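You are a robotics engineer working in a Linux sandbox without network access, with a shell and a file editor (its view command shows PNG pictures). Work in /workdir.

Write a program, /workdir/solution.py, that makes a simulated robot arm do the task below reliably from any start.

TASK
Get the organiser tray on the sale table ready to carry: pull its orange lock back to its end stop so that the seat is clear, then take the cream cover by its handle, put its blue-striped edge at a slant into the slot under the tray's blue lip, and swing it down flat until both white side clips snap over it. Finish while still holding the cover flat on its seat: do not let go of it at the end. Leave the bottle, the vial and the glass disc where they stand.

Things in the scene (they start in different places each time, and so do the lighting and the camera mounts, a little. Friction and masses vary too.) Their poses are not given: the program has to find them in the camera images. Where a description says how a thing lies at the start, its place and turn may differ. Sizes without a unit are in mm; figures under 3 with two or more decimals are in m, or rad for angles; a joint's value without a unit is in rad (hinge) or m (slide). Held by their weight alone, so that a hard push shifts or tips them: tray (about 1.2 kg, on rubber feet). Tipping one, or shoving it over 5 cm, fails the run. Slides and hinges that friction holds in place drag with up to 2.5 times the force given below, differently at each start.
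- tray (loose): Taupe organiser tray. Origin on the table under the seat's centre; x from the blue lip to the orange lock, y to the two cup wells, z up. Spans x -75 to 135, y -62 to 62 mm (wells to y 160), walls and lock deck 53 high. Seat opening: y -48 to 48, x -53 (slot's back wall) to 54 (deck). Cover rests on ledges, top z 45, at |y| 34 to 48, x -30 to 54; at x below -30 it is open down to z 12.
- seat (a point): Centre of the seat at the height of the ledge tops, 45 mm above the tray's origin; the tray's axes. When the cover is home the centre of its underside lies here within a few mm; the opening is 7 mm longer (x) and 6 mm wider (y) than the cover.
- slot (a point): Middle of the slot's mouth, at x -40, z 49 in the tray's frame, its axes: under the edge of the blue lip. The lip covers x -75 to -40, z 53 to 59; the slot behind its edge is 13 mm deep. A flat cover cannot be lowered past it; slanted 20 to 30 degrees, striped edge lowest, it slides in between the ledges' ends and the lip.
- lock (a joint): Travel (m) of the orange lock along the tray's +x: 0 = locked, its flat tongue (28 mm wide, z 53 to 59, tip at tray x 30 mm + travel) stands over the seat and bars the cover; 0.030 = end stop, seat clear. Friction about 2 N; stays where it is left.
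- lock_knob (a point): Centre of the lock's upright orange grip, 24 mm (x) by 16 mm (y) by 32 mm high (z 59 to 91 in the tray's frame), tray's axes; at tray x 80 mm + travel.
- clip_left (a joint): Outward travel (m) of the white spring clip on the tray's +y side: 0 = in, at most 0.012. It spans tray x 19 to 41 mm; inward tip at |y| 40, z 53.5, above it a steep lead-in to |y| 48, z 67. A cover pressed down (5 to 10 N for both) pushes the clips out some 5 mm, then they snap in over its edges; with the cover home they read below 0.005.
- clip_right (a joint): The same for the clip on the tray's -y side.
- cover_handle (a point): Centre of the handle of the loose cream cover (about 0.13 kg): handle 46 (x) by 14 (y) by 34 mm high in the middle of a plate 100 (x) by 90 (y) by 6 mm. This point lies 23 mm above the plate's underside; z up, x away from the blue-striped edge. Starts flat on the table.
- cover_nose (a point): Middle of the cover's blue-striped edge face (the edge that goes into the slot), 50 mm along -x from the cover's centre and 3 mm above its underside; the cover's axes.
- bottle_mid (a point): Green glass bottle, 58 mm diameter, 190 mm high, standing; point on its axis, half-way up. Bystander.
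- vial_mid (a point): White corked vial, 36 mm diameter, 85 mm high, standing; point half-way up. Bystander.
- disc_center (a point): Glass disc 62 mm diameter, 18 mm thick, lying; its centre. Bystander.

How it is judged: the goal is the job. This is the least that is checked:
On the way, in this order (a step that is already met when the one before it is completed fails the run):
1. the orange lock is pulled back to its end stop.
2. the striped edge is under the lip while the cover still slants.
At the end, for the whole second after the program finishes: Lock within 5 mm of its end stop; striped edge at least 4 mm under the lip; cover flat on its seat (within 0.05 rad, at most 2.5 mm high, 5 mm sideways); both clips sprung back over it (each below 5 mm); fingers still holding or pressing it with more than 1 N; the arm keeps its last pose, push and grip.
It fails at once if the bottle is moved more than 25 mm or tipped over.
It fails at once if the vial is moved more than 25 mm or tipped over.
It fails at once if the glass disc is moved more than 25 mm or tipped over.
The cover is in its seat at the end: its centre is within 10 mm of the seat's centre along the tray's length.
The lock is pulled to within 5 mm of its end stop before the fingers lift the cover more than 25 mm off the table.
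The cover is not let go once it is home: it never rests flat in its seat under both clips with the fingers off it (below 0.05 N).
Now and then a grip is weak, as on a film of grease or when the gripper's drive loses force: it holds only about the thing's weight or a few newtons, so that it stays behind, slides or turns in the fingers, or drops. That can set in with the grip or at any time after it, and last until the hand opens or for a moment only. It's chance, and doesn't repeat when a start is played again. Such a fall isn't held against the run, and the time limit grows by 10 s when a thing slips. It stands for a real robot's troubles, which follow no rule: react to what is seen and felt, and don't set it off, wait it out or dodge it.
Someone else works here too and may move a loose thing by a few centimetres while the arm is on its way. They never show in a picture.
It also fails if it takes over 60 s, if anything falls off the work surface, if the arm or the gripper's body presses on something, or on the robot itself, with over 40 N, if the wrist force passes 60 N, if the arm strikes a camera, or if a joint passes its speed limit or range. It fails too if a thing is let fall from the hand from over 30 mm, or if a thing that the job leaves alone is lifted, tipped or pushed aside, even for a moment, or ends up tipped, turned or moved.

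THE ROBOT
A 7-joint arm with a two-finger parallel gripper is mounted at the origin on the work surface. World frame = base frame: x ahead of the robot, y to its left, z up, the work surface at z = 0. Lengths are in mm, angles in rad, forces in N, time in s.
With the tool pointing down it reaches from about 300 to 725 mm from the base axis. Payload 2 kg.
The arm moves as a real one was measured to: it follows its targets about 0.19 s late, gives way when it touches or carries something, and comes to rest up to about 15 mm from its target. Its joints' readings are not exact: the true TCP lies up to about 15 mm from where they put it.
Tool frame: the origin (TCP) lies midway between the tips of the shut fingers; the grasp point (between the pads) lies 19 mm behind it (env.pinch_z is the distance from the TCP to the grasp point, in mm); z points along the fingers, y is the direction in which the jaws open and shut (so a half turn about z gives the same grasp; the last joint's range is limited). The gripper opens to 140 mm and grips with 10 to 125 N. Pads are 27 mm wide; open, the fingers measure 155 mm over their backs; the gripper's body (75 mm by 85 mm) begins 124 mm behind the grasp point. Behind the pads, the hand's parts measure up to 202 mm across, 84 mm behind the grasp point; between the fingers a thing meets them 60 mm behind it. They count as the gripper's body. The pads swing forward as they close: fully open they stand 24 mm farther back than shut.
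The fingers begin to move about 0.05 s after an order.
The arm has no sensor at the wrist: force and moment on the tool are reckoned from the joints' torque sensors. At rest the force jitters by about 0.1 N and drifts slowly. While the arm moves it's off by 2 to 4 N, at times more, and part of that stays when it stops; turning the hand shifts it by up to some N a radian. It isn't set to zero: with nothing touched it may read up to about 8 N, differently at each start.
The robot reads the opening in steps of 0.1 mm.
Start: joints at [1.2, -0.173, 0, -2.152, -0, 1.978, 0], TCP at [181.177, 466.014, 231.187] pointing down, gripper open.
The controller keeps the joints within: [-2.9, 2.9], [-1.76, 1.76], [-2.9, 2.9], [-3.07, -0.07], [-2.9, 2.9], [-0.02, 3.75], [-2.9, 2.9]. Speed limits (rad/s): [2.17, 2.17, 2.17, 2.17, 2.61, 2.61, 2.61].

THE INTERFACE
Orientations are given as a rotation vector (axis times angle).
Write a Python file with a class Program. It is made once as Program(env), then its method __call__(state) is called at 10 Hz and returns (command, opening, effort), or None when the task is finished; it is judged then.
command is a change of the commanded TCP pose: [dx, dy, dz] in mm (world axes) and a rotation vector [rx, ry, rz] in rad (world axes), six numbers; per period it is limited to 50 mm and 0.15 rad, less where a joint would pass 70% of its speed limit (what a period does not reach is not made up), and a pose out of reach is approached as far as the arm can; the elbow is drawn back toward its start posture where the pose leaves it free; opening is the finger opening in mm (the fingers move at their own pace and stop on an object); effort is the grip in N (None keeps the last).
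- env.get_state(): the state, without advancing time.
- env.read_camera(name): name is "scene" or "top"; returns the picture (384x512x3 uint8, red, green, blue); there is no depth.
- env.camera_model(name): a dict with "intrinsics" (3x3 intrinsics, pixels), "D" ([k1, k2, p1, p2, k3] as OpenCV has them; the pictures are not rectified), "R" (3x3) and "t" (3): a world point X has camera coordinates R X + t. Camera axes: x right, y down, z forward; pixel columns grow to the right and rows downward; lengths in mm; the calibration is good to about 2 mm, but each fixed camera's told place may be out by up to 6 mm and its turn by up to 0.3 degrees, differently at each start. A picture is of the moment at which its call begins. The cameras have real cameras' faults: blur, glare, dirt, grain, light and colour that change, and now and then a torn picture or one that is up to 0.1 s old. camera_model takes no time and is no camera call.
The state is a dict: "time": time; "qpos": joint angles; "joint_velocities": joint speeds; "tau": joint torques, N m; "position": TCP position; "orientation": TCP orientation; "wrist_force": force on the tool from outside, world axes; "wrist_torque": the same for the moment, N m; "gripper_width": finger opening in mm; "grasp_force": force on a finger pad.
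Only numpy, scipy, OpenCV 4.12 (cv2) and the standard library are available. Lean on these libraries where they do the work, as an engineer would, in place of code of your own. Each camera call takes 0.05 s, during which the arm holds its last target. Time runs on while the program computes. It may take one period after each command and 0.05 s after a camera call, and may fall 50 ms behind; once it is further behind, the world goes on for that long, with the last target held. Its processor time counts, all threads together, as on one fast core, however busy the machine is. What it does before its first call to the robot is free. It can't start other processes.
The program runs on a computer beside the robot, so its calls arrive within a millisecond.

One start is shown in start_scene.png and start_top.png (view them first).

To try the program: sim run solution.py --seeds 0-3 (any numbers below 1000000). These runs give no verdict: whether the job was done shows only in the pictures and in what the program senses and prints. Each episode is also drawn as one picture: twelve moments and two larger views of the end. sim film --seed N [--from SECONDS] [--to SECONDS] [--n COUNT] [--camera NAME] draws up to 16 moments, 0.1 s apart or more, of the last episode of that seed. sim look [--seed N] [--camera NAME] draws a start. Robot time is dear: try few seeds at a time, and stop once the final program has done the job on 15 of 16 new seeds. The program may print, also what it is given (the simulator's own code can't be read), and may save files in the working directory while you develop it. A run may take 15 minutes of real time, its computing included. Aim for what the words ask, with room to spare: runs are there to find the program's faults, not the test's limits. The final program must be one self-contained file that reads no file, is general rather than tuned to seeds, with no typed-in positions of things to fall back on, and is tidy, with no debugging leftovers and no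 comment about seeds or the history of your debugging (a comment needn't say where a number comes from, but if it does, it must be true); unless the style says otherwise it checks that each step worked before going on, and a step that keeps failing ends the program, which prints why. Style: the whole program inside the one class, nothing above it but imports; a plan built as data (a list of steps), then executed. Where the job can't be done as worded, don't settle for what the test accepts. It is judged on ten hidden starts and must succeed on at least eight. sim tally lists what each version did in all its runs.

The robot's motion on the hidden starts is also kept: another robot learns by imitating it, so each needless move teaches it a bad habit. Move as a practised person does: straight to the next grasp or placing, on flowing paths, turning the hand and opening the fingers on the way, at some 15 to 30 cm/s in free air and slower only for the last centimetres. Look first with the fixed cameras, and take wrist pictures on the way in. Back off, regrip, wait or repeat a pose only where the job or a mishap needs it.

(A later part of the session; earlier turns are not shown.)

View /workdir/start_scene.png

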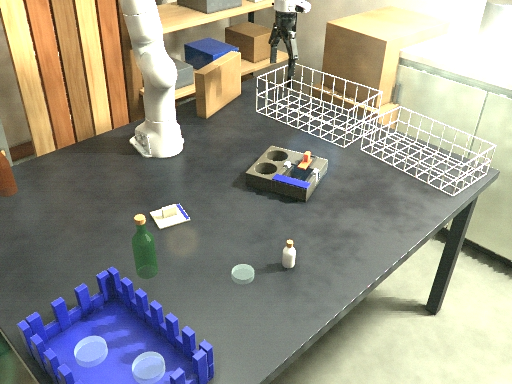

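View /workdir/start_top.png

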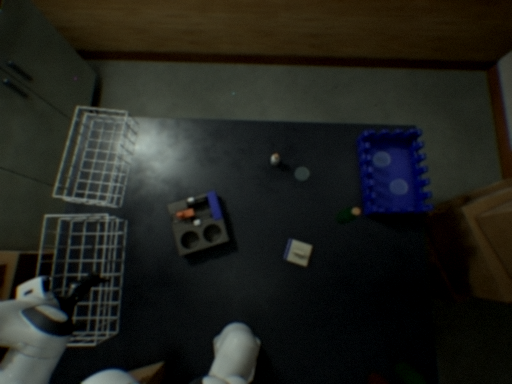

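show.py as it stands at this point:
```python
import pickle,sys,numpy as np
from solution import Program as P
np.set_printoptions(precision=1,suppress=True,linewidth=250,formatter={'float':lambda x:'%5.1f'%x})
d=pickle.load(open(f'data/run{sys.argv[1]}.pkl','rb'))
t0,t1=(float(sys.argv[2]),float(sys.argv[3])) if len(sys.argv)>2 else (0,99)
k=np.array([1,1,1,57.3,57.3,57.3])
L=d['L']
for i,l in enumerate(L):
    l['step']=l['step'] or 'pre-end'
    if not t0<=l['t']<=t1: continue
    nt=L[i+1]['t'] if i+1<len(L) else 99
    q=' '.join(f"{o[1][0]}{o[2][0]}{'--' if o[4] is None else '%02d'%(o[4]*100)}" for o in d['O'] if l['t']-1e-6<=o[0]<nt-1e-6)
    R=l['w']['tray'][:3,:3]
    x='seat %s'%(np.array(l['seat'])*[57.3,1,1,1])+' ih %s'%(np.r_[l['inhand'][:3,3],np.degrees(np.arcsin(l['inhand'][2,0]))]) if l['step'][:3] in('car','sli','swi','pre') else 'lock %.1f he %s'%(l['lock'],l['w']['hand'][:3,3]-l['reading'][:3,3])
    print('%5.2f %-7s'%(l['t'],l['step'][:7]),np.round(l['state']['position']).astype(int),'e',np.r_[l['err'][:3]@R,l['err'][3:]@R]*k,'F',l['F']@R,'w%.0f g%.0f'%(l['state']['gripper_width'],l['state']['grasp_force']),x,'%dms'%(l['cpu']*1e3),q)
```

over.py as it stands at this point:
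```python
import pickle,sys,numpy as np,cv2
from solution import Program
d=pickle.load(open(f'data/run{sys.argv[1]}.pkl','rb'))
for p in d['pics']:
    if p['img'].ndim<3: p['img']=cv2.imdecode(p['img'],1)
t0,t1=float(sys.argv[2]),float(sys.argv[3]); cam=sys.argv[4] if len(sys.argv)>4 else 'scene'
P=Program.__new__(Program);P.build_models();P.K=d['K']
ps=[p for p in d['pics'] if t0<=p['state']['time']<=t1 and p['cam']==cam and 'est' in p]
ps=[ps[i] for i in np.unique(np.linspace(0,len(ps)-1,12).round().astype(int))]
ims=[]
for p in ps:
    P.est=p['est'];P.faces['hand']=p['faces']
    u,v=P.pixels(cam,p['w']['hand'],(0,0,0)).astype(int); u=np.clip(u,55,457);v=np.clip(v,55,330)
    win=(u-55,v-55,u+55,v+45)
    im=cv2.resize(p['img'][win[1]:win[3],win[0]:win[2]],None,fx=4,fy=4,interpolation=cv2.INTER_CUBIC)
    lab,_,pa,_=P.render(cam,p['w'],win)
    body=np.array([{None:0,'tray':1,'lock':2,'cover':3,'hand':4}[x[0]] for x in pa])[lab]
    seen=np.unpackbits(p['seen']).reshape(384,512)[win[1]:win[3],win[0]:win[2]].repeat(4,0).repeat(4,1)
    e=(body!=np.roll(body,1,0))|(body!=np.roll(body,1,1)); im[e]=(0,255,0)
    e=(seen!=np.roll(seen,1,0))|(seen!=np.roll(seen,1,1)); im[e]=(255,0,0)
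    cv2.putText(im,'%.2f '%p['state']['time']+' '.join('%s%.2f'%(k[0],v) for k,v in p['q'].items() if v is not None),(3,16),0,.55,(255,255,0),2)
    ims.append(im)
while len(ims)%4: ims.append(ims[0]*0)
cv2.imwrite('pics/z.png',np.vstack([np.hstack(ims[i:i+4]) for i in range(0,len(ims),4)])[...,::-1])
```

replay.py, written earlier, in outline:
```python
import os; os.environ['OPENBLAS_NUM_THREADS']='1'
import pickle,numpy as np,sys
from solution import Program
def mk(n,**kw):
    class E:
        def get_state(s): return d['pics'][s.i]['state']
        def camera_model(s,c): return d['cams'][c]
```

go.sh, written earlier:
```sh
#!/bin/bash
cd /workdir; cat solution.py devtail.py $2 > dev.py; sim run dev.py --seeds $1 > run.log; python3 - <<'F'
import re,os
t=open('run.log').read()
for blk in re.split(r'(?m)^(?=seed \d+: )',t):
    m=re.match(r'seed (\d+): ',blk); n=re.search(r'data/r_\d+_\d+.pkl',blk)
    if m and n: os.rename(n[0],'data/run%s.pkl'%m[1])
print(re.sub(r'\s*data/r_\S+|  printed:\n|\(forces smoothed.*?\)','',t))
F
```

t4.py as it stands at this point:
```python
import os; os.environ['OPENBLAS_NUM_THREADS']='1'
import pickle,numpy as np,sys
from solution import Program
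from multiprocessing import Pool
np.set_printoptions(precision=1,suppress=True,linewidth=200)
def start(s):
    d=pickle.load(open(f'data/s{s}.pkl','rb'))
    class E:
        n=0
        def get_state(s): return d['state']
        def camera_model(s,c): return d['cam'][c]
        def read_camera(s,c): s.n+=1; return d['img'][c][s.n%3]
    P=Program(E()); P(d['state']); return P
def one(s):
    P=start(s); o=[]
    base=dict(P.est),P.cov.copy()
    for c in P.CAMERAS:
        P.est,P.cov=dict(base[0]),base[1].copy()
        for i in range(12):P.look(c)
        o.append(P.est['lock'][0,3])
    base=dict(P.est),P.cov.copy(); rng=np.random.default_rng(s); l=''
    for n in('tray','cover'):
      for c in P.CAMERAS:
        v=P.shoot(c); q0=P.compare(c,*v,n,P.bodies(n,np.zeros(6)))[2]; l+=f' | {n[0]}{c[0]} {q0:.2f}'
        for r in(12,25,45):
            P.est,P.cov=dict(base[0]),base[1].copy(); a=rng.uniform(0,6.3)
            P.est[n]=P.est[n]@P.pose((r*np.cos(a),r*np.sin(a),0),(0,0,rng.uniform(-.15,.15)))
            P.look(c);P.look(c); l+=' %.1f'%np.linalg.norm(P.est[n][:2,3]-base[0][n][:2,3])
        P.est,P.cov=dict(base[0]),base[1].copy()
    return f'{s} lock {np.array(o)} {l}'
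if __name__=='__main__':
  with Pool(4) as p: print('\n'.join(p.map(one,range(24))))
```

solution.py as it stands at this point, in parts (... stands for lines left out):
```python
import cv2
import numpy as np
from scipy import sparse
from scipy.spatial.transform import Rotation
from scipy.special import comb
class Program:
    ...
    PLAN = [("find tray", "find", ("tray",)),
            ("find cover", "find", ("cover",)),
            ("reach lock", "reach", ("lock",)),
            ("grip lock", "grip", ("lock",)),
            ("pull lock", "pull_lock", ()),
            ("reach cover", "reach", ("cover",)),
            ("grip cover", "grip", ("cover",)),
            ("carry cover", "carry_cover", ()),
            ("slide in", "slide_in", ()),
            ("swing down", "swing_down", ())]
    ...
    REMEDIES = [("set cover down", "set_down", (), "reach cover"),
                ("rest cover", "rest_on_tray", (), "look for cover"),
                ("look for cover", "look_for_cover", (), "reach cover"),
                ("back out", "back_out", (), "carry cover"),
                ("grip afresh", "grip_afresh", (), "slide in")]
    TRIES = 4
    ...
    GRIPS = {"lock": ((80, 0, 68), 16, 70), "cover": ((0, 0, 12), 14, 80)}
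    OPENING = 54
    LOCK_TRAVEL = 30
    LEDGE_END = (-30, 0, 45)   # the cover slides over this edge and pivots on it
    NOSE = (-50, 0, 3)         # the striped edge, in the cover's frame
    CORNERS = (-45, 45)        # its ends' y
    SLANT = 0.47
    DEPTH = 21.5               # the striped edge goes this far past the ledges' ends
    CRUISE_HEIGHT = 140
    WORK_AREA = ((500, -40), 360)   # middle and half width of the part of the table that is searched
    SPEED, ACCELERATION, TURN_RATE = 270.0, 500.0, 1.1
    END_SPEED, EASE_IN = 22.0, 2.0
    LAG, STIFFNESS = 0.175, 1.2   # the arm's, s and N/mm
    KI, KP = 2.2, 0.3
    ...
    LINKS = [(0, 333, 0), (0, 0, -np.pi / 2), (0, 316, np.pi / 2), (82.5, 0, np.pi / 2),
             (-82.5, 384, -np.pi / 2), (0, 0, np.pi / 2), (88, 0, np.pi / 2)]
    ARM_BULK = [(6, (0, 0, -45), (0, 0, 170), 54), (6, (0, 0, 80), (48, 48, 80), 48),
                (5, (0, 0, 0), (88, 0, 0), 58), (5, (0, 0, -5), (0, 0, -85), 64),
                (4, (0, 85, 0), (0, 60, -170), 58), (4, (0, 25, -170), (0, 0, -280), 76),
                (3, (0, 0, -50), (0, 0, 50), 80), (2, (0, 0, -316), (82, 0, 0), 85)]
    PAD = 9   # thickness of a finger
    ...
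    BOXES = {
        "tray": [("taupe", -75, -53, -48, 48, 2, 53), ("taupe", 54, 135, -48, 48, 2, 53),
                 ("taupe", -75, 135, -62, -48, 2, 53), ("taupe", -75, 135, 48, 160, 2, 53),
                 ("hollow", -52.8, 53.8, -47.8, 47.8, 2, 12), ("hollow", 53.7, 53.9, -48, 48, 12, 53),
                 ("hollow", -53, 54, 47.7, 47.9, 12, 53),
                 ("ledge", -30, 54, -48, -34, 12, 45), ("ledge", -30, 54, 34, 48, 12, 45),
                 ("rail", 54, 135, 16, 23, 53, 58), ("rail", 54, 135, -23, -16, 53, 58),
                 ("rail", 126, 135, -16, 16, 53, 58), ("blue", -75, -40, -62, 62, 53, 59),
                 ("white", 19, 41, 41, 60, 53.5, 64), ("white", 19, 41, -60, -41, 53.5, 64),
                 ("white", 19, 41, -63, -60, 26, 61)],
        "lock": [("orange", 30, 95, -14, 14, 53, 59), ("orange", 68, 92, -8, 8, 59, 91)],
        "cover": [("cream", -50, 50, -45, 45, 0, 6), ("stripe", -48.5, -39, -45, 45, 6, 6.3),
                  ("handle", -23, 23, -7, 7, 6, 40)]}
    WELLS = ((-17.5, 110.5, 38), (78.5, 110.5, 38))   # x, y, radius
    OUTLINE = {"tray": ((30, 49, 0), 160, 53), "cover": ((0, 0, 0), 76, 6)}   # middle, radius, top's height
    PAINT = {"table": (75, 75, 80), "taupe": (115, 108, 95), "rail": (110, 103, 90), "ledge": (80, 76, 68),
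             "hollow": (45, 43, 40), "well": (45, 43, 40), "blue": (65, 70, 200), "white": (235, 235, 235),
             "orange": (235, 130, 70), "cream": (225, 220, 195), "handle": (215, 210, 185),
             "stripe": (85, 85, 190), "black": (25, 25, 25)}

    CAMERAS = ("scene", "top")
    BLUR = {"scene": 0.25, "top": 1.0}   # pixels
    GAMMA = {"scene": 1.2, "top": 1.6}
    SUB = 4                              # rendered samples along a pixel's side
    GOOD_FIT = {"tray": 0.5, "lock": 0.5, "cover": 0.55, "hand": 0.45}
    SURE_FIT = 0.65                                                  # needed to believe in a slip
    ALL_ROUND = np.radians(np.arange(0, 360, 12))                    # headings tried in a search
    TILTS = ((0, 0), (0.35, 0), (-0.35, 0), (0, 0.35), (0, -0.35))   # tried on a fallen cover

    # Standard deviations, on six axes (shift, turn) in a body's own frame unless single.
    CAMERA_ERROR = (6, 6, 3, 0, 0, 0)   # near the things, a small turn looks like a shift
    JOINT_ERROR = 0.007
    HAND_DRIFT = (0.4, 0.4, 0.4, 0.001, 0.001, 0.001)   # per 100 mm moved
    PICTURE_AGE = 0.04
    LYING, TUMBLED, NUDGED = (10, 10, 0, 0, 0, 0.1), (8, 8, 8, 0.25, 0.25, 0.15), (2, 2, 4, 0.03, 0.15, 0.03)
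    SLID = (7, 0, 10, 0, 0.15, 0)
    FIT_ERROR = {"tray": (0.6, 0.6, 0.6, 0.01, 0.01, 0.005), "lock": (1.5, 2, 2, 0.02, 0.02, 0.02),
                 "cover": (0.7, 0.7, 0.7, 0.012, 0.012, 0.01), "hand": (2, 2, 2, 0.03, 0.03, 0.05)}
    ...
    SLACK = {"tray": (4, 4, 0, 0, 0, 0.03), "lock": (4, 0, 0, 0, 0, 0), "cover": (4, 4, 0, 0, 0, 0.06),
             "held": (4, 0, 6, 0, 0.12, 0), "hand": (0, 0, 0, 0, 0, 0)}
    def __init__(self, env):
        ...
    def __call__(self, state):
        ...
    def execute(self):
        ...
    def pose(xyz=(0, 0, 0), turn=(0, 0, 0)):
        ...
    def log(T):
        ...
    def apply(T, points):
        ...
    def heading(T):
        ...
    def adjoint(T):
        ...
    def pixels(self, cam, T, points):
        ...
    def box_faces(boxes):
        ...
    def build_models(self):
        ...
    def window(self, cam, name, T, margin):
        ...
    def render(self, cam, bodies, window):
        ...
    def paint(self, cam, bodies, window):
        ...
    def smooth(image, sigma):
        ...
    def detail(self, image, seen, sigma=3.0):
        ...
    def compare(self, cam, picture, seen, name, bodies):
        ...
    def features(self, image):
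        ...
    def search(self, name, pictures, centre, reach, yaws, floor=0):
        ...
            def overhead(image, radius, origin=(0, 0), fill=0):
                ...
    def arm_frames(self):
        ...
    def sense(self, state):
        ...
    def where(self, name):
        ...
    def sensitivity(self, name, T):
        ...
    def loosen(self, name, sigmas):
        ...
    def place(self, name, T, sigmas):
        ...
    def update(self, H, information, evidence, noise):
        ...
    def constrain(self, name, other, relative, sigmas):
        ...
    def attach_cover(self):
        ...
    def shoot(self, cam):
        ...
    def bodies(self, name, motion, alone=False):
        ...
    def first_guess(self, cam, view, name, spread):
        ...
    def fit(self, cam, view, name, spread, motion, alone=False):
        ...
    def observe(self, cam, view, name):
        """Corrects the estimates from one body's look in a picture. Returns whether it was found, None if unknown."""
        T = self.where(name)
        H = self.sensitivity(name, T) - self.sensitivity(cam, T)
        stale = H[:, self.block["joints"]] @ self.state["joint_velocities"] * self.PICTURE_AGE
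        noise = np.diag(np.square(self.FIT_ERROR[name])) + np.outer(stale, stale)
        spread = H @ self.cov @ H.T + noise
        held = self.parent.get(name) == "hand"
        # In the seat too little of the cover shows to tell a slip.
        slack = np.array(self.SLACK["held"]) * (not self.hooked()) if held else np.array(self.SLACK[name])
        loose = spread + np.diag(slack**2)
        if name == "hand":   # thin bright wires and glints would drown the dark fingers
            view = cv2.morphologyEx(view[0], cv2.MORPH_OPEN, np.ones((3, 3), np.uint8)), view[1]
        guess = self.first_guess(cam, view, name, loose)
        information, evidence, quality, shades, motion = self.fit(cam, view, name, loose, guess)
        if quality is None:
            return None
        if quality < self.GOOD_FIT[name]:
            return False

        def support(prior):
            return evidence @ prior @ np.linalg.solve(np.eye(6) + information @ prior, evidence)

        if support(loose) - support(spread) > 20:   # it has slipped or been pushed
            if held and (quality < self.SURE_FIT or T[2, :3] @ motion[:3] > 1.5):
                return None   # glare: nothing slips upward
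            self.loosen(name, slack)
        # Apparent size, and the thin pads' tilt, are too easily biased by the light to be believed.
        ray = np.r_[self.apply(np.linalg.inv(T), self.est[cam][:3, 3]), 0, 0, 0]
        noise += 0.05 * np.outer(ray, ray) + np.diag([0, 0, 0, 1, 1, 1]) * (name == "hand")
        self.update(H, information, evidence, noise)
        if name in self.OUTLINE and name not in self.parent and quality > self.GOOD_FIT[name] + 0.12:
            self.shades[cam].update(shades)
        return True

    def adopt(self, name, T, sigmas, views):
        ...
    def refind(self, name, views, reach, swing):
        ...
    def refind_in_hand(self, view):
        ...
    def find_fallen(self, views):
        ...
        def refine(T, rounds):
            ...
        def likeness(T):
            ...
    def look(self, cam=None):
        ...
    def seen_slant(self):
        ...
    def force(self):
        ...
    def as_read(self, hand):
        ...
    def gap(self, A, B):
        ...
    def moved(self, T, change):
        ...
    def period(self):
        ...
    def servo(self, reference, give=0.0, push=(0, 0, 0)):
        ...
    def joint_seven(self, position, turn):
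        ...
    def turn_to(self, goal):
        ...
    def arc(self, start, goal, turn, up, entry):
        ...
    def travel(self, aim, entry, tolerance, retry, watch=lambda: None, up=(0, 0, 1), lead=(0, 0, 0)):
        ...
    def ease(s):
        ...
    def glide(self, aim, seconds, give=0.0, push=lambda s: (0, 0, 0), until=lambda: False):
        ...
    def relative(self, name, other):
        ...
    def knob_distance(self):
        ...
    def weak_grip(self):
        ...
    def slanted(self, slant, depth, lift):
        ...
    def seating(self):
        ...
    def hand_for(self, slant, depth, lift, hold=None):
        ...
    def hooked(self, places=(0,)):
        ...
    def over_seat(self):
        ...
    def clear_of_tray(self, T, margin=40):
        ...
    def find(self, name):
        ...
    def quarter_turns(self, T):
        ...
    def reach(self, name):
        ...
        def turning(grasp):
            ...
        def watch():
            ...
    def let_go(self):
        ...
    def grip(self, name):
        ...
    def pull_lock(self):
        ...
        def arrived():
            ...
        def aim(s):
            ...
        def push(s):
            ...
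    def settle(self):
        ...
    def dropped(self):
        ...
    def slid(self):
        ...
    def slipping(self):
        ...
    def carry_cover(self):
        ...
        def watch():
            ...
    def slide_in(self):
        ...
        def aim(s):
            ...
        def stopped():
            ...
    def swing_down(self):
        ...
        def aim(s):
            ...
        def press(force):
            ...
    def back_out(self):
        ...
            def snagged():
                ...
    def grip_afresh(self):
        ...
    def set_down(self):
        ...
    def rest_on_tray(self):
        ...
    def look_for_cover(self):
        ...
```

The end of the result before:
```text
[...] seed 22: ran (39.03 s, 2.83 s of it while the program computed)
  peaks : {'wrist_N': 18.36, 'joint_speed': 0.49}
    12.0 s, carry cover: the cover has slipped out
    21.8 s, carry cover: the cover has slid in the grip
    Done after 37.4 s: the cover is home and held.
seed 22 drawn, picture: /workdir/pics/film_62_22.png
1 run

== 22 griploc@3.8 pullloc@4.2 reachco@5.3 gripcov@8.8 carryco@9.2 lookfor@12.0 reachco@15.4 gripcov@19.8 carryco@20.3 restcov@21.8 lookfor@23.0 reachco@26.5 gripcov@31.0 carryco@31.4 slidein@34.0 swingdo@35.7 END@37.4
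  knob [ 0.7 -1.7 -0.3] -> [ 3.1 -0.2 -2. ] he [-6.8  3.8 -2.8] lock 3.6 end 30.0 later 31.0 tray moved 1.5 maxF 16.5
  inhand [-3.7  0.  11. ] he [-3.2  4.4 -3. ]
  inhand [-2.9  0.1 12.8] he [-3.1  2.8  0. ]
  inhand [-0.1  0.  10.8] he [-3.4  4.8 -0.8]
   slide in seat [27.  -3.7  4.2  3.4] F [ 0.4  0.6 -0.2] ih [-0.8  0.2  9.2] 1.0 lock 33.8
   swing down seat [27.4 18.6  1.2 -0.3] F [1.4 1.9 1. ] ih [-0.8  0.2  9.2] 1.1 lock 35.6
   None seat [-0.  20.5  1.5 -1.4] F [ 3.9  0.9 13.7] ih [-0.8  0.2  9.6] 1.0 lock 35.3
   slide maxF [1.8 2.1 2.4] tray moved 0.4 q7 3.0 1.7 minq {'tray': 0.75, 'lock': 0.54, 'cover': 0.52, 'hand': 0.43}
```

```bash
cd /workdir && cp data/run22.pkl data/run922.pkl; ./go.sh 22; python3 summ.py 22;  python3 show.py 22 8.5 17 | cut -c1-200; python3 over.py 22 9 15.6
```

View /workdir/pics/z.png

```text
seed 22: ran (20.37 s, 1.57 s of it while the program computed)
  peaks : {'wrist_N': 18.26, 'joint_speed': 0.49}
    15.6 s, carry cover: met something on the way down
    16.6 s, carry cover: met something on the way down
    17.7 s, carry cover: met something on the way down
    18.9 s, carry cover: met something on the way down
    Stopped: 'carry cover' cannot be completed.
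seed 22 drawn, picture: /workdir/pics/film_63_22.png
1 run

== 22 griploc@3.8 pullloc@4.2 reachco@5.4 gripcov@8.8 carryco@9.2
  knob [ 0.7 -1.7 -0.4] -> [ 2.9 -0.2 -2. ] he [-7.3  5.1 -2.6] lock 3.8 end 30.0 later 32.4 tray moved 1.7 maxF 16.5
  inhand [-3.2  0.  11.2] he [-3.   4.2 -2.4]
 8.62 reach c [ 588 -171   19] e [  1.2   0.8  -1.8  -0.1   0.1   0.3] F [ -0.5   0.0  -0.6] w54 g0 lock 31.8 he [ -2.7   4.3  -1.9] 40ms tt89 tl89 tc--
 8.78 grip co [ 587 -169   15] e [ -0.4   0.2  -0.7  -0.0   0.3   0.2] F [ -0.4   0.8  -0.4] w54 g0 lock 32.0 he [ -2.7   4.1  -1.9] 69ms st77 sl68 sc84 sh93
 8.93 grip co [ 588 -167   13] e [ -2.3   0.9   0.4   0.1   0.4   0.1] F [ -0.4   0.7  -0.2] w44 g0 lock 32.0 he [ -2.7   4.1  -1.9] 2ms 
 9.03 grip co [ 588 -166   13] e [ -3.6   1.3   0.6   0.2   0.5   0.1] F [ -1.4  -0.1  -0.1] w19 g1 lock 32.0 he [ -2.8   4.1  -1.9] 2ms 
 9.12 grip co [ 590 -166   14] e [ -3.0   2.7  -0.6   0.4   0.5   0.1] F [ -0.3   0.2  -1.0] w11 g79 lock 32.0 he [ -2.7   4.1  -1.9] 3ms 
 9.22 carry c [ 589 -166   14] e [ -2.7   2.5   0.3   0.4   0.6   0.1] F [  0.0   0.0   0.0] w11 g80 seat [ -0.0 -69.1 -44.5 214.3] ih [ -3.2   0.0  11.2  -0.6] 79ms st77 sl63 sc81 sh84
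 9.38 carry c [ 590 -167   14] e [ -2.2   2.6   0.6   0.4   0.5  -0.2] F [  0.0   0.0   0.0] w11 g80 seat [  0.0 -70.2 -44.9 214.2] ih [ -3.2   0.0  11.2  -0.6] 4ms 
 9.47 carry c [ 589 -168   14] e [ -0.9   2.2   4.7   0.4   0.3  -0.5] F [  0.0   0.0   0.0] w11 g79 seat [  0.2 -72.2 -45.3 214.4] ih [ -3.2   0.0  11.2  -0.6] 28ms tt89 tl89 tc--
 9.62 carry c [ 591 -172   20] e [  2.7   3.7  13.6   0.7  -0.2  -0.7] F [  0.0   0.0   0.0] w11 g79 seat [  0.3 -73.8 -41.9 217.3] ih [ -3.2   0.0  11.2  -0.6] 3ms 
 9.72 carry c [ 592 -172   32] e [  4.2   4.6  17.9   0.6  -0.4  -0.6] F [  0.0   0.0   0.0] w11 g79 seat [  0.5 -72.8 -30.1 218.8] ih [ -3.3   0.0  11.2  -0.6] 47ms st75 sl68 sc62 sh91
 9.88 carry c [ 593 -166   65] e [  3.4   6.9  12.1   0.7  -0.2  -0.4] F [  0.0   0.0   0.0] w11 g79 seat [  0.0 -58.8   6.4 220.8] ih [ -3.3   0.0  11.2  -0.6] 5ms 
 9.97 carry c [ 591 -161   88] e [  3.5   6.1   2.6   0.7  -0.2  -0.5] F [  0.0   0.0   0.0] w11 g79 seat [ -0.6 -41.9  33.4 220.5] ih [ -2.9   0.0  11.0  -0.4] 58ms st79 sl66 sc66 sh77
10.12 carry c [ 585 -151  116] e [  5.6   2.4  -8.6   0.6  -0.7  -1.3] F [  0.0   0.0   0.0] w11 g79 seat [ -0.8 -13.9  65.4 215.9] ih [ -2.9   0.0  11.0  -0.4] 4ms 
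10.22 carry c [ 580 -143  126] e [  7.9   0.5 -10.8   0.4  -1.1  -1.6] F [  0.0   0.0   0.0] w11 g79 seat [ -0.7   7.3  78.5 210.1] ih [ -2.9   0.0  11.0  -0.4] 48ms tt90 tl91 tc--
10.38 carry c [ 576 -125  130] e [  8.2   0.6  -6.1   0.2  -1.1  -1.6] F [  0.0   0.0   0.0] w11 g79 seat [ -0.3  43.0  88.9 192.1] ih [ -2.9   0.0  11.0  -0.4] 5ms 
10.47 carry c [ 574 -112  129] e [  7.4   1.4  -0.8   0.1  -0.9  -1.4] F [  0.0   0.0   0.0] w11 g79 seat [  0.3  64.1  91.2 174.5] ih [ -3.1  -0.0  10.5  -0.7] 62ms st78 sl67 sc77 sh59
10.62 carry c [570 -90 128] e [  4.4   2.4   5.7  -0.1  -0.6  -0.9] F [  0.0   0.0   0.0] w11 g79 seat [  1.8  89.5  93.7 142.3] ih [ -3.1  -0.0  10.5  -0.7] 5ms 
10.72 carry c [567 -75 130] e [  3.1   3.2   6.8  -0.1  -0.4  -0.6] F [  0.0   0.0   0.0] w11 g79 seat [  3.0  99.5  95.6 121.3] ih [ -3.3  -0.0  10.2  -0.6] 75ms st77 sl66 sc70 sh53
10.88 carry c [561 -53 135] e [  1.4   2.8   4.2  -0.1  -0.3  -0.4] F [  0.0   0.0   0.0] w11 g79 seat [  5.2 105.7 101.2  86.3] ih [ -3.3  -0.0  10.2  -0.6] 4ms 
10.97 carry c [557 -39 140] e [  0.7   2.3   0.9   0.1  -0.2  -0.1] F [  0.0   0.0   0.0] w11 g79 seat [  6.7 105.0 105.0  64.4] ih [ -3.2  -0.0  10.2  -0.6] 39ms tt86 tl86 tc--
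11.12 carry c [550 -18 145] e [  0.3   0.4  -2.4   0.2  -0.2  -0.1] F [  0.0   0.0   0.0] w11 g79 seat [  9.5  95.5 107.1  34.9] ih [ -3.2  -0.0  10.2  -0.6] 4ms 
11.22 carry c [546  -4 147] e [  0.2  -0.4  -3.0   0.3  -0.2   0.1] F [  0.0   0.0   0.0] w11 g79 seat [ 11.6  86.0 105.7  19.3] ih [ -3.2  -0.0  10.2  -0.6] 69ms st78 sl64 sc72 sh59
11.38 carry c [539  17 145] e [ -0.4  -2.3  -1.3   0.1  -0.1  -0.1] F [  0.0   0.0   0.0] w11 g79 seat [ 15.1  65.7  98.9   2.0] ih [ -3.2  -0.0  10.3  -0.6] 60ms st80 sl64 sc67 sh68
11.53 carry c [533  37 143] e [ -1.6  -3.8   0.5  -0.3   0.1   0.0] F [  0.0   0.0   0.0] w11 g79 seat [ 18.4  44.7  90.1  -7.2] ih [ -3.2  -0.0  10.3  -0.6] 44ms tt96 tl95 tc--
11.68 carry c [528  55 141] e [ -0.1  -4.5   0.8  -0.2   0.1  -0.8] F [  0.0   0.0   0.0] w11 g79 seat [ 21.5  23.3  80.5 -10.0] ih [ -3.1  -0.0  10.5  -0.6] 75ms st82 sl63 sc57 sh64
11.82 carry c [522  73 138] e [ -1.6  -5.6  -0.5  -0.7   0.4  -0.6] F [  0.0   0.0   0.0] w11 g79 seat [ 24.4   2.7  69.5  -7.1] ih [ -3.1  -0.0  10.5  -0.6] 73ms st84 sl67 sc55 sh66
11.97 carry c [519  88 134] e [ -4.2  -6.0  -2.1  -1.0   0.7   0.3] F [  0.0   0.0   0.0] w11 g79 seat [ 26.3 -11.9  58.3  -1.5] ih [ -3.1  -0.0  10.5  -0.6] 32ms tt-- tl-- tc--
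12.12 carry c [517  98 128] e [ -4.6  -5.6  -3.8  -0.9   0.6   0.9] F [  0.0   0.0   0.0] w11 g79 seat [ 27.2 -18.6  47.8   3.4] ih [ -3.1  -0.0  10.5  -0.6] 79ms st81 sl70 sc56 sh75
12.28 carry c [516 102 120] e [ -3.0  -5.4  -5.7  -0.4   0.4   1.0] F [  0.0   0.0   0.0] w11 g79 seat [ 31.7 -19.2  34.2   5.5] ih [ -0.9  -0.0   9.1  -5.1] 267ms st81 sl56 sc53 sc53 sh78
12.59 carry c [515 103 102] e [ -0.8  -5.3  -2.4  -0.7   0.1   1.7] F [ -1.9   0.6  -0.0] w11 g79 seat [ 31.4 -10.9  19.1   7.0] ih [ -0.9  -0.0   9.1  -5.1] 30ms tt-- tl-- tc--
12.74 carry c [520 104  97] e [  0.6  -0.5  -2.0  -0.1   0.9   1.6] F [  0.0   0.0   0.0] w11 g79 seat [ 13.1  -6.0  30.9   1.3] ih [ -6.0  -0.0  10.7  11.2] 228ms st84 sl68 sc48 sc63 sh67
13.03 carry c [522 116  94] e [ -9.2   2.3  -2.5   0.3   1.0   0.5] F [  0.0   0.0   0.0] w11 g79 seat [ 12.9 -15.5  27.6  -2.5] ih [ -6.2  -0.0   8.6  10.3] 68ms st78 sl72 sc62 sh65
13.18 carry c [520 115  92] e [-12.8   1.2  -2.1   0.3  -5.1   0.7] F [  0.0   0.0   0.0] w11 g79 seat [ 16.4 -17.0  21.9  -1.2] ih [ -6.2  -0.0   8.6  10.3] 30ms tt-- tl-- tc--
13.33 carry c [517 104  86] e [ -3.2  -3.6   2.3  -0.0  -5.2   0.9] F [ -0.8  -1.5  -0.3] w11 g79 seat [ 22.0  -8.0  13.3   3.6] ih [ -6.9  -0.0  10.1  10.5] 78ms st79 sl72 sc70 sh73
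13.48 carry c [518  91  81] e [ 10.2  -3.4   5.9   0.0  -0.6   1.1] F [ -2.6  -0.7  -1.5] w11 g79 seat [ 28.0   2.2  10.0   3.2] ih [ -7.7  -0.0  10.6   9.0] 87ms st80 sl63 sc71 sh68
13.63 carry c [519  86  79] e [ 13.9  -2.5   8.4  -0.2   1.9   0.8] F [ -2.5   0.4  -1.0] w11 g79 seat [ 30.4   8.8  11.3   1.3] ih [ -6.6  -0.0   9.0   9.0] 60ms tt79 tl90 tc89
13.78 carry c [523  90  81] e [  8.4   1.8   6.7   0.2   3.0   0.0] F [ -2.4   0.3  -1.1] w11 g79 seat [ 29.8   4.3  12.3  -2.8] ih [ -7.2  -0.0   8.3   9.7] 61ms st78 sl63 sc61 sh61
13.93 carry c [523 101  84] e [ -1.4   3.2   2.6  -0.0   3.0  -0.9] F [ -4.5   2.0  -0.8] w11 g80 seat [ 29.1  -6.5  10.2  -3.7] ih [ -7.3  -0.0   8.5   9.7] 129ms st77 sl60 sc36 sh67
14.14 carry c [522 110  88] e [ -8.5   3.6  -3.0  -0.3   1.7  -1.1] F [ -2.1   2.1  -1.2] w11 g79 seat [ 28.6 -14.3  12.5  -5.5] ih [ -7.0  -0.1   7.5   9.6] 40ms tt79 tl78 tc87
14.29 carry c [523 110  88] e [ -8.4   3.8  -3.3  -0.3   1.0  -0.8] F [ -1.5   1.2  -1.3] w11 g79 seat [ 28.0 -14.2  13.1  -5.4] ih [ -7.3  -0.1   7.7   9.6] 116ms st74 sl57 sc32 sh66
14.49 carry c [522 107  87] e [ -3.7   4.6  -2.9   0.2   0.3  -0.1] F [ -1.6   0.5  -0.8] w11 g79 seat [ 27.2 -10.8  13.9  -4.8] ih [ -7.5  -0.1   7.7   9.6] 72ms st76 sl62 sc56 sh68
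14.64 carry c [522 105  85] e [ -1.5   3.9  -1.5   0.3  -0.0   0.2] F [ -1.9   0.0  -0.6] w11 g79 seat [ 26.8  -7.3  14.6  -4.2] ih [ -6.9  -0.1   7.1   9.6] 38ms tt87 tl87 tc92
14.79 carry c [520 105  84] e [ -1.4   2.0  -0.4   0.2  -0.1   0.2] F [ -2.3   0.4  -0.6] w11 g79 seat [ 26.8  -6.8  13.6  -2.2] ih [ -7.1  -0.1   7.2   9.6] 128ms st76 sl68 sc43 sh67
15.00 carry c [519 105  84] e [ -0.4   1.5  -0.5   0.1  -0.1   0.2] F [ -2.5  -0.2   0.1] w11 g79 seat [ 26.6  -7.5  13.4  -1.9] ih [ -8.1  -0.1   7.8   9.9] 81ms st76 sl69 sc61 sh65
15.15 carry c [519 105  84] e [ -0.1   1.4  -4.3   0.1  -0.1   0.2] F [ -2.3  -0.6   2.1] w11 g80 seat [ 26.5  -7.0  13.6  -1.9] ih [ -8.0  -0.1   7.7  10.0] 42ms tt87 tl88 tc92
15.30 carry c [519 105  84] e [ -0.3   1.5  -8.9   0.1  -0.2   0.2] F [ -1.6  -1.5   2.9] w11 g80 seat [ 25.9  -6.9  15.1  -1.7] ih [ -8.4  -0.1   7.3  10.6] 73ms st76 sl66 sc62 sh62
15.45 carry c [519 105  83] e [ -0.4   1.7 -10.3   0.1  -0.3   0.2] F [ -1.8  -1.7   4.3] w11 g80 seat [ 25.6  -7.2  15.1  -1.9] ih [ -8.9  -0.1   7.8  11.0] 75ms st76 sl64 sc61 sh64
15.60 carry c [519 105  83] e [  0.0   0.0   0.0   0.0   0.0   0.0] F [  0.0   0.0   0.0] w11 g80 seat [ 25.7  -6.6  15.5  -2.2] ih [ -8.8  -0.1   7.6  11.1] 41ms tt87 tl82 tc92
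15.75 carry c [519 104  83] e [  0.4   0.3   0.2   0.2   0.4   0.2] F [  0.0   0.0   0.0] w11 g80 seat [ 26.0  -8.7  18.5  -0.1] ih [ -9.0  -0.1   7.4  11.2] 63ms st76 sl65 sc62 sh55
15.90 carry c [520 104  87] e [  0.8   1.2   3.4   0.4   0.0   0.3] F [  0.0   0.0   0.0] w11 g79 seat [ 25.7  -9.4  21.6  -0.9] ih [ -9.1  -0.1   7.4  11.2] 117ms st76 sl49 sc40 sh63
16.10 carry c [521 104  88] e [  0.5   1.5  -1.8   0.6  -1.0   0.4] F [  0.0   0.0   0.0] w11 g79 seat [ 25.7  -8.9  25.1  -2.9] ih [ -9.0  -0.1   7.3  11.3] 40ms tt84 tl79 tc91
16.25 carry c [519 103  87] e [  0.8  -0.1  -5.7   0.4  -1.2   0.5] F [  0.0   0.0   0.0] w11 g79 seat [ 25.7  -7.9  23.6  -1.1] ih [ -9.0  -0.1   7.4  11.3] 136ms st77 sl47 sc53 sh62
16.45 carry c [518 104  84] e [  2.1  -0.4  -6.6   0.0  -1.1   0.6] F [  0.3  -1.3   4.0] w11 g80 seat [ 25.9  -6.8  20.7   0.5] ih [ -9.1  -0.1   7.3  11.3] 125ms st77 sl53 sc40 sh59
16.60 carry c [518 103  83] e [  0.0   0.0   0.0   0.0   0.0   0.0] F [  0.0   0.0   0.0] w11 g80 seat [ 26.0  -6.0  20.8  -0.2] ih [ -9.1  -0.1   7.3  11.3] 38ms tt87 tl87 tc89
16.75 carry c [518 103  83] e [  0.2   0.1   0.2   0.1   0.3   0.0] F [ -0.0   0.2  -0.8] w11 g80 seat [ 26.3  -5.6  20.5  -0.3] ih [ -9.1  -0.1   7.3  11.3] 122ms st77 sl55 sc41 sh61
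16.90 carry c [519 103  86] e [  1.3   1.0   3.2   0.3  -0.2   0.2] F [  0.0   0.0   0.0] w11 g79 seat [ 26.2  -6.3  22.8  -1.2] ih [ -9.1  -0.1   7.2  11.3] 147ms st78 sl54 sc41 sh60
```

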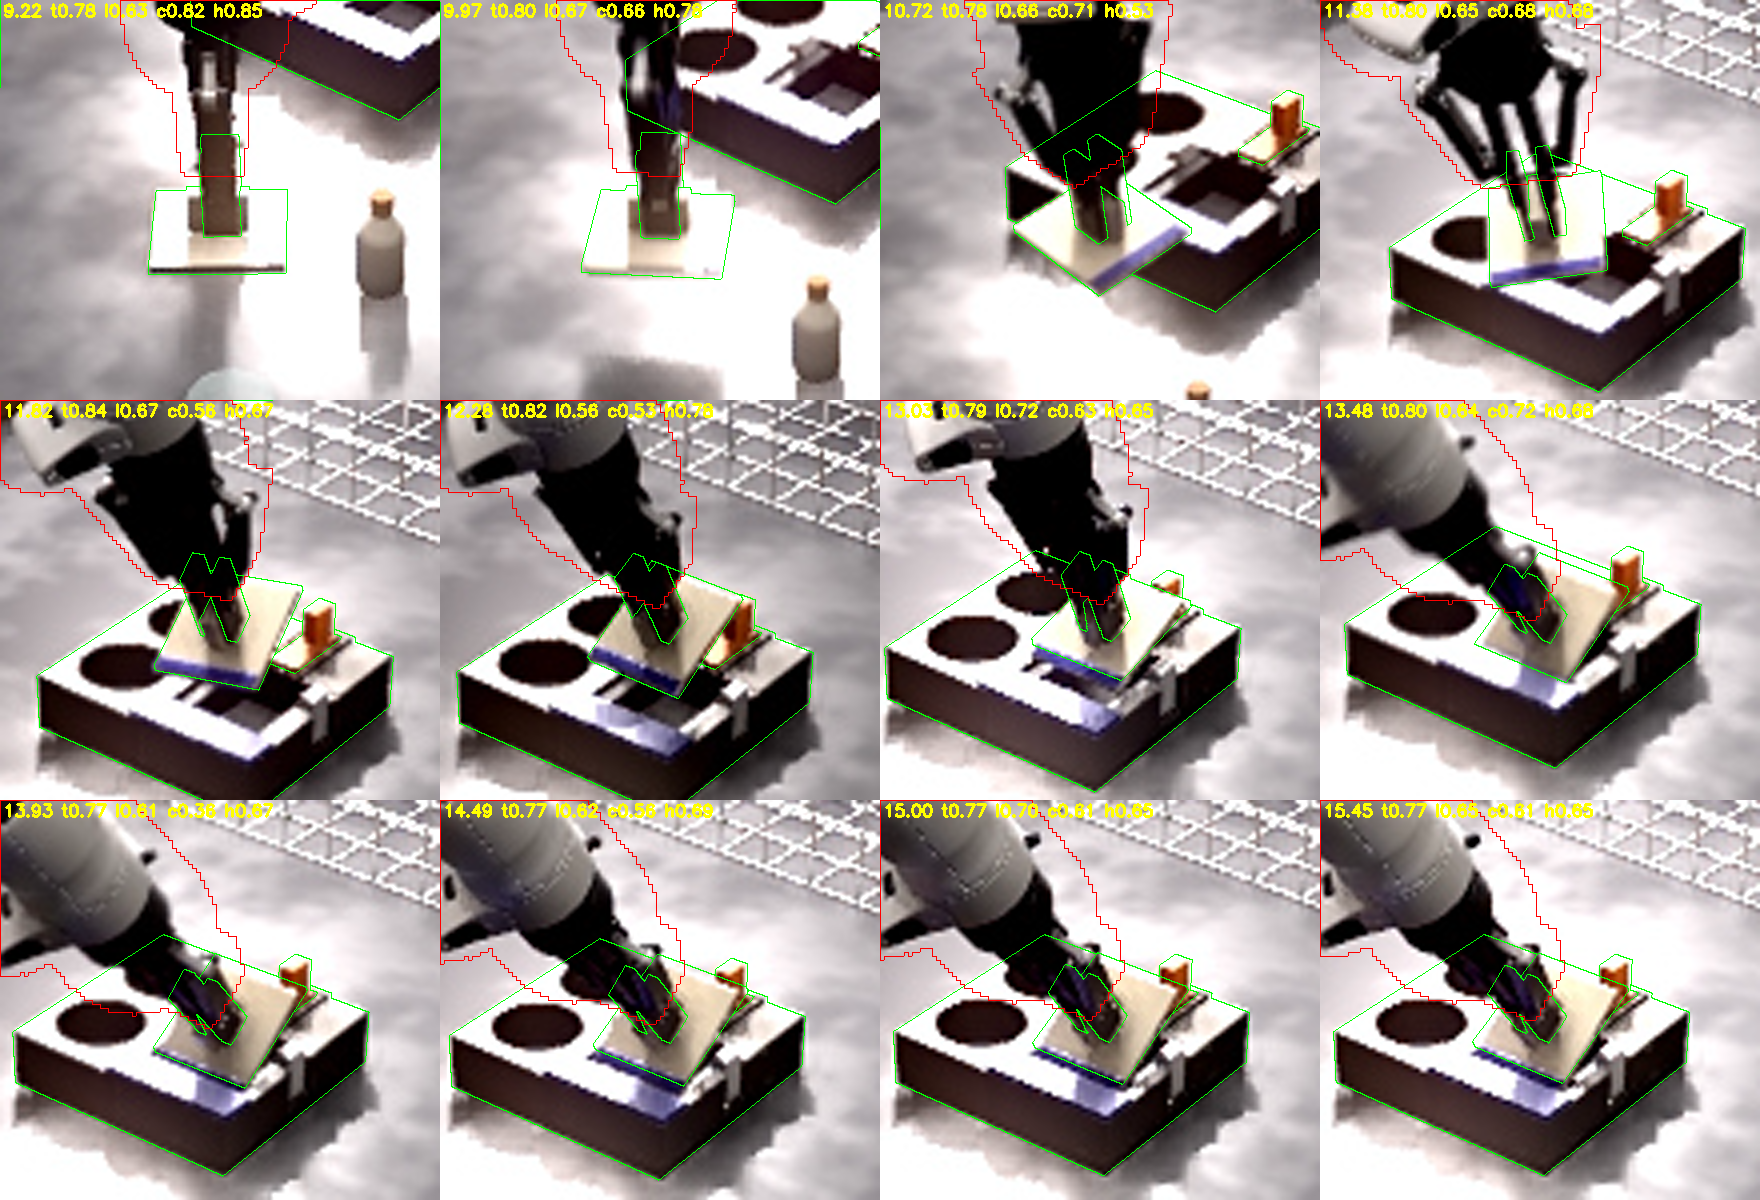

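```bash
cd /workdir && cat > t6.py <<'E'
from replay import *
from multiprocessing import Pool
def search(P,view):
    hold, spread, tries = P.est["cover"], np.diag(np.square(P.SLID)), []
    for turn in np.linspace(-0.6, 0.6, 7):
        P.est["cover"] = hold @ P.pose((0, 0, 24), (0, turn, 0)) @ P.pose((0, 0, -30))
        guess = P.first_guess("scene", view, "cover", spread)
        P.est["cover"] = P.est["cover"] @ P.pose(guess[:3], guess[3:])
        *_, quality, _, motion = P.fit("scene", view, "cover", spread, np.zeros(6), alone=True)
        tries.append((quality or 0, P.est["cover"] @ P.pose(motion[:3], motion[3:])))
    P.est['cover']=hold
    return max(tries, key=lambda t: t[0])
def one(n):
    P,d=mk(n); ps=d['pics']; rng=np.random.default_rng(n); out=[]
    for i in range(8): P.looked=False; P.look(ps[P.env.i]['cam'])
    idx=[i for i,p in enumerate(ps) if p['step']=='carry cover' and p['cam']=='scene' and 'est' in p and p['state']['time']<(15 if n!=22 else 12.8)]
    hold=ps[[i for i in idx if ps[i]['state']['time']<11.5][-1]]['est']['cover']
    for i in idx:
        p=ps[i]
        if 'cover' not in p['parent'] or p['state']['grasp_force']<50: continue
        P.env.i=i; P.est=dict(p['est']); P.parent=dict(p['parent']); P.offsets=p['off'].copy(); v=P.shoot('scene')
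        if n==22: P.est['cover']=hold
        true=P.est['cover']; tight=np.diag([1.5,1.5,1.5,.015,.015,.015])**2; loose=tight+np.diag(P.SLACK['held'])**2
        row=[n,p['state']['time']]
        for k in range(2):
            if k: 
                turn=rng.choice([-1,1])*rng.uniform(.15,.5); dz=rng.uniform(0,12)
                P.est['cover']=true@P.pose((0,0,24+dz),(0,turn,0))@P.pose((0,0,-24))
            q0=P.fit('scene',v,'cover',tight,np.zeros(6))[2] or 0
            r=P.fit('scene',v,'cover',loose,P.first_guess('scene',v,'cover',loose)); m=r[4]
            e=P.log(np.linalg.inv(true)@P.est['cover']@P.pose(m[:3],m[3:])); err=lambda e:np.linalg.norm(e[:3])+30*np.linalg.norm(e[3:])
            q2,T=search(P,v)
            row+=[q0,r[2] or 0,err(e),q2,err(P.log(np.linalg.inv(true)@T))]
        out.append(row)
    return out
if __name__=='__main__':
    with Pool(4) as p: R=np.array(sum(p.map(one,[4,5,6,7,8,9,11,13,14,15,17,19,20,22,23]),[]))
    np.save('data/slip.npy',R); np.set_printoptions(precision=2)
    print(len(R)); print('true q tight',np.percentile(R[:,2],[0,2,5,10,25,50]),'slipped q tight',np.percentile(R[:,7],[10,25,50,75,90,100]),'slipped q loose (wrong)',np.percentile(R[R[:,9]>5,8],[10,25,50,75,90,100]),(R[:,9]>5).mean())
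    print('false loose');print(R[R[:,4]>4][:,:7]); print('false search');print(R[(R[:,6]>4)&(R[:,2]<.68)][:,:7])
    ok=R[:,11]<5; print('search right',ok.mean(),'q',np.percentile(R[ok,10],[5,10,25,50]),'gain',np.percentile((R[:,10]-R[:,7])[ok],[5,10,25,50]))
    ok=R[:,9]<5; print('loose right',ok.mean(),'q',np.percentile(R[ok,8],[5,10,25,50]),'gain',np.percentile((R[:,8]-R[:,7])[ok],[5,10,25,50]))
E
time python3 t6.py
```

```text
multiprocessing.pool.RemoteTraceback: 
"""
Traceback (most recent call last):
  File "/workdir/t6.py", line 17, in one
    hold=ps[[i for i in idx if ps[i]['state']['time']<11.5][-1]]['est']['cover']
            ~~~~~~~~~~~~~~~~~~~~~~~~~~~~~~~~~~~~~~~~~~~~~~~^^^^
IndexError: list index out of range
"""

The above exception was the direct cause of the following exception:

Traceback (most recent call last):
  File "/workdir/t6.py", line 37, in <module>
    with Pool(4) as p: R=np.array(sum(p.map(one,[4,5,6,7,8,9,11,13,14,15,17,19,20,22,23]),[]))
                                      ~~~~~^^^^^^^^^^^^^^^^^^^^^^^^^^^^^^^^^^^^^^^^^^^^^^
IndexError: list index out of range

real	0m24.988s
user	1m18.386s
sys	0m0.418s
```

```bash
cd /workdir && sed -i "s/    hold=ps\[\[/    if n==22: hold=ps[[/" t6.py && python3 t6.py
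```

```text
202
true q tight [0.52 0.65 0.7  0.73 0.77 0.81] slipped q tight [0.29 0.36 0.47 0.56 0.66 0.86] slipped q loose (wrong) [0.34 0.43 0.54 0.62 0.69 0.78] 0.6633663366336634
false loose
[[ 6.   10.44  0.52  0.5   4.83  0.57  4.16]
 [ 6.   10.69  0.65  0.67  4.42  0.65  5.08]
 [ 7.   10.38  0.7   0.7   5.29  0.71  5.35]
 [ 8.   10.49  0.61  0.62  4.68  0.62  4.34]
 [ 9.   11.88  0.76  0.76  4.12  0.76  4.85]
 [11.   11.97  0.73  0.74  4.03  0.73  1.07]
 [11.   12.47  0.82  0.81  5.1   0.83  5.98]
 [13.   11.89  0.77  0.77  5.81  0.77 10.56]
 [14.   13.71  0.8   0.8   4.96  0.8   6.6 ]
 [15.   11.1   0.7   0.7   5.28  0.7   2.66]
 [17.   12.45  0.75  0.75  7.08  0.75  4.35]
 [20.   12.25  0.8   0.8   5.59  0.8   4.43]
 [22.   10.72  0.71  0.7   6.33  0.71  6.74]
 [22.   11.22  0.75  0.76  7.21  0.64 42.2 ]
 [22.   11.38  0.81  0.69 10.98  0.76 40.96]
 [22.   11.68  0.76  0.54 11.43  0.62 14.79]
 [22.   11.82  0.76  0.56 12.19  0.65 13.47]
 [22.   12.12  0.8   0.56 12.51  0.7  14.29]
 [22.   12.28  0.77  0.54 11.33  0.66 13.32]
 [22.   12.74  0.76  0.5   9.68  0.65 11.23]]
false search
[[ 6.   10.44  0.52  0.5   4.83  0.57  4.16]
 [ 6.   10.69  0.65  0.67  4.42  0.65  5.08]
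 [ 8.   10.49  0.61  0.62  4.68  0.62  4.34]
 [14.   13.41  0.65  0.65  3.98  0.68  9.1 ]
 [22.    9.97  0.65  0.68  3.74  0.71  5.12]]
search right 0.905940594059406 q [0.71 0.74 0.78 0.82] gain [0.11 0.16 0.24 0.36]
loose right 0.33663366336633666 q [0.68 0.72 0.77 0.8 ] gain [0.05 0.09 0.19 0.27]
```

```bash
cd /workdir && python3 - <<'E'
s=open('solution.py').read()
def rep(a,b,n=1):
    global s
    assert s.count(a)==n,(a,s.count(a)); s=s.replace(a,b)
rep('''        guess = self.first_guess(cam, view, name, loose)
        information, evidence, quality, shades, motion = self.fit(cam, view, name, loose, guess)
''','''        guess = self.first_guess(cam, view, name, loose)
        fits = [self.fit(cam, view, name, loose, guess)]
        if np.linalg.norm(guess[:3]) > 4:   # shadows and glare can mislead the guess
            fits.append(self.fit(cam, view, name, loose, np.zeros(6)))
        information, evidence, quality, shades, motion = max(fits, key=lambda fit: fit[2] or 0)
''')
rep("SURE_FIT = 0.65 ","SURE_FIT = 0.7  ")
open('solution.py','w').write(s)
E
sed -i 's/for i in range(12):P.look(c)/for i in range(12):P.looked=False;P.look(c)/; s/P.look(c);P.look(c);/P.looked=False;P.look(c);P.looked=False;P.look(c);/' t4.py; python3 t4.py; ./go.sh 22; python3 summ.py 22
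```

```text
0 lock [ 3.4 -0.6]  | ts 0.76 1.4 0.7 0.8 | tt 0.88 0.7 2.0 0.1 | cs 0.86 1.2 1.8 1.2 | ct 0.88 2.9 5.7 3.3
1 lock [5.  4.9]  | ts 0.80 1.4 0.7 0.4 | tt 0.92 0.8 0.4 0.7 | cs 0.92 1.1 1.0 1.2 | ct 0.88 0.2 1.0 0.2
2 lock [3.7 1.9]  | ts 0.82 0.7 0.5 0.8 | tt 0.91 0.8 0.8 0.3 | cs 0.91 0.9 5.1 0.3 | ct 0.92 0.6 0.3 0.2
3 lock [6.1 3.8]  | ts 0.80 1.6 2.0 1.2 | tt 0.88 0.9 0.4 0.3 | cs 0.92 1.5 6.4 1.8 | ct 0.97 0.5 1.3 0.2
4 lock [6.5 4.7]  | ts 0.84 2.3 1.3 1.4 | tt 0.90 1.0 0.4 0.1 | cs 0.88 0.2 2.3 0.5 | ct 0.89 1.9 1.8 0.3
5 lock [0.6 0.7]  | ts 0.72 2.9 1.4 1.6 | tt 0.89 0.9 1.4 0.7 | cs 0.84 1.5 0.7 1.2 | ct 0.92 1.1 1.3 0.5
6 lock [3.5 0.4]  | ts 0.86 1.2 1.8 0.5 | tt 0.89 0.8 0.6 0.8 | cs 0.88 0.7 0.5 0.4 | ct 0.96 0.3 1.2 0.4
7 lock [ 2.3 -1.8]  | ts 0.77 2.7 3.9 2.1 | tt 0.88 0.2 0.6 0.5 | cs 0.85 1.2 0.7 1.3 | ct 0.90 1.3 0.9 0.2
8 lock [ 2.7 -0. ]  | ts 0.85 1.5 2.3 1.9 | tt 0.91 0.9 0.6 0.6 | cs 0.89 2.8 1.9 2.1 | ct 0.92 1.9 2.9 1.6
9 lock [ 5. -0.]  | ts 0.75 1.6 3.2 0.9 | tt 0.82 0.4 0.6 0.4 | cs 0.77 0.5 1.2 0.4 | ct 0.91 0.5 1.2 0.5
10 lock [6.8 2.1]  | ts 0.76 0.5 1.2 1.0 | tt 0.90 0.3 0.2 0.1 | cs 0.91 0.8 1.2 0.4 | ct 0.95 4.5 1.7 0.2
11 lock [ 1.7 -1.5]  | ts 0.81 2.3 3.2 1.5 | tt 0.86 1.6 1.3 0.2 | cs 0.91 1.5 0.6 1.0 | ct 0.93 0.4 0.6 0.6
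12 lock [5.  4.3]  | ts 0.71 1.0 1.9 0.7 | tt 0.88 1.1 0.6 0.2 | cs 0.88 0.6 4.9 1.1 | ct 0.88 1.2 2.0 0.5
13 lock [5.1 5.2]  | ts 0.79 0.4 1.2 1.6 | tt 0.90 1.3 1.4 0.6 | cs 0.93 1.1 2.1 1.4 | ct 0.90 0.2 0.9 0.1
14 lock [5.8 5.9]  | ts 0.74 2.9 3.9 1.0 | tt 0.87 0.8 0.9 0.6 | cs 0.89 0.4 0.6 0.3 | ct 0.90 0.3 0.6 0.1
15 lock [6.5 5.2]  | ts 0.80 2.5 1.7 1.9 | tt 0.87 0.5 3.8 0.7 | cs 0.91 0.2 4.3 1.2 | ct 0.94 1.0 1.8 0.4
16 lock [2.9 1. ]  | ts 0.79 2.2 2.5 1.0 | tt 0.90 0.9 0.3 1.0 | cs 0.86 0.7 2.6 0.6 | ct 0.92 1.2 2.3 0.5
17 lock [5.  1.3]  | ts 0.79 2.7 2.3 0.7 | tt 0.90 0.3 0.3 0.7 | cs 0.83 1.1 0.1 0.7 | ct 0.94 1.0 1.9 0.8
18 lock [4.9 1.2]  | ts 0.79 1.3 3.5 2.1 | tt 0.88 0.1 2.4 0.7 | cs 0.89 1.1 3.3 1.3 | ct 0.88 0.5 7.2 1.8
19 lock [ 2.1 -0.9]  | ts 0.83 1.2 1.4 1.1 | tt 0.85 0.5 0.2 0.2 | cs 0.92 1.3 0.9 0.9 | ct 0.94 0.5 1.4 0.2
20 lock [3.7 1.3]  | ts 0.80 2.1 1.8 1.6 | tt 0.86 1.0 0.8 0.8 | cs 0.90 1.0 1.5 2.0 | ct 0.97 1.0 0.7 0.4
21 lock [5.6 2.6]  | ts 0.80 1.3 3.5 0.9 | tt 0.89 1.0 0.5 0.5 | cs 0.88 0.6 1.1 0.8 | ct 0.91 0.3 0.7 0.3
22 lock [4.5 2.6]  | ts 0.86 1.5 2.5 0.1 | tt 0.84 0.8 0.9 0.2 | cs 0.86 0.9 1.2 0.9 | ct 0.96 1.1 1.1 0.7
23 lock [6.2 4.5]  | ts 0.82 2.0 2.1 0.1 | tt 0.85 0.5 0.2 0.6 | cs 0.94 0.5 0.5 0.5 | ct 0.97 0.4 4.0 0.1
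seed 22: ran (18.15 s, 0.65 s of it while the program computed)
  peaks : {'wrist_N': 16.08, 'joint_speed': 0.49}
    Done after 16.7 s: the cover is home and held.
seed 22 drawn, picture: /workdir/pics/film_64_22.png
1 run

== 22 griploc@3.8 pullloc@4.2 reachco@5.4 gripcov@8.8 carryco@9.2 slidein@13.8 swingdo@14.8 END@16.6
  knob [ 0.9 -1.7 -0.4] -> [ 3.1 -0.2 -2. ] he [-7.   3.4 -3.1] lock 3.7 end 30.0 later 31.4 tray moved 1.4 maxF 16.7
  inhand [-3.9  0.  11. ] he [-4.1  5.  -3. ]
   slide in seat [27.  -3.   5.  -0.3] F [1.6 0.  0. ] ih [-3.1 -0.  10.9] -0.2 lock 33.0
   swing down seat [27.2 19.3  0.1  1.2] F [ 1.2 -0.1  0.5] ih [-2.9  0.  10.9] -0.2 lock 34.3
   None seat [ 0.1 20.1  0.9 -4.5] F [ 3.8 -2.1 11.9] ih [-2.9  0.  10.7] -0.3 lock 34.7
   slide maxF [2.  0.5 0.6] tray moved 0.4 q7 3.1 1.7 minq {'tray': 0.76, 'lock': 0.62, 'cover': 0.64, 'hand': 0.55}
```

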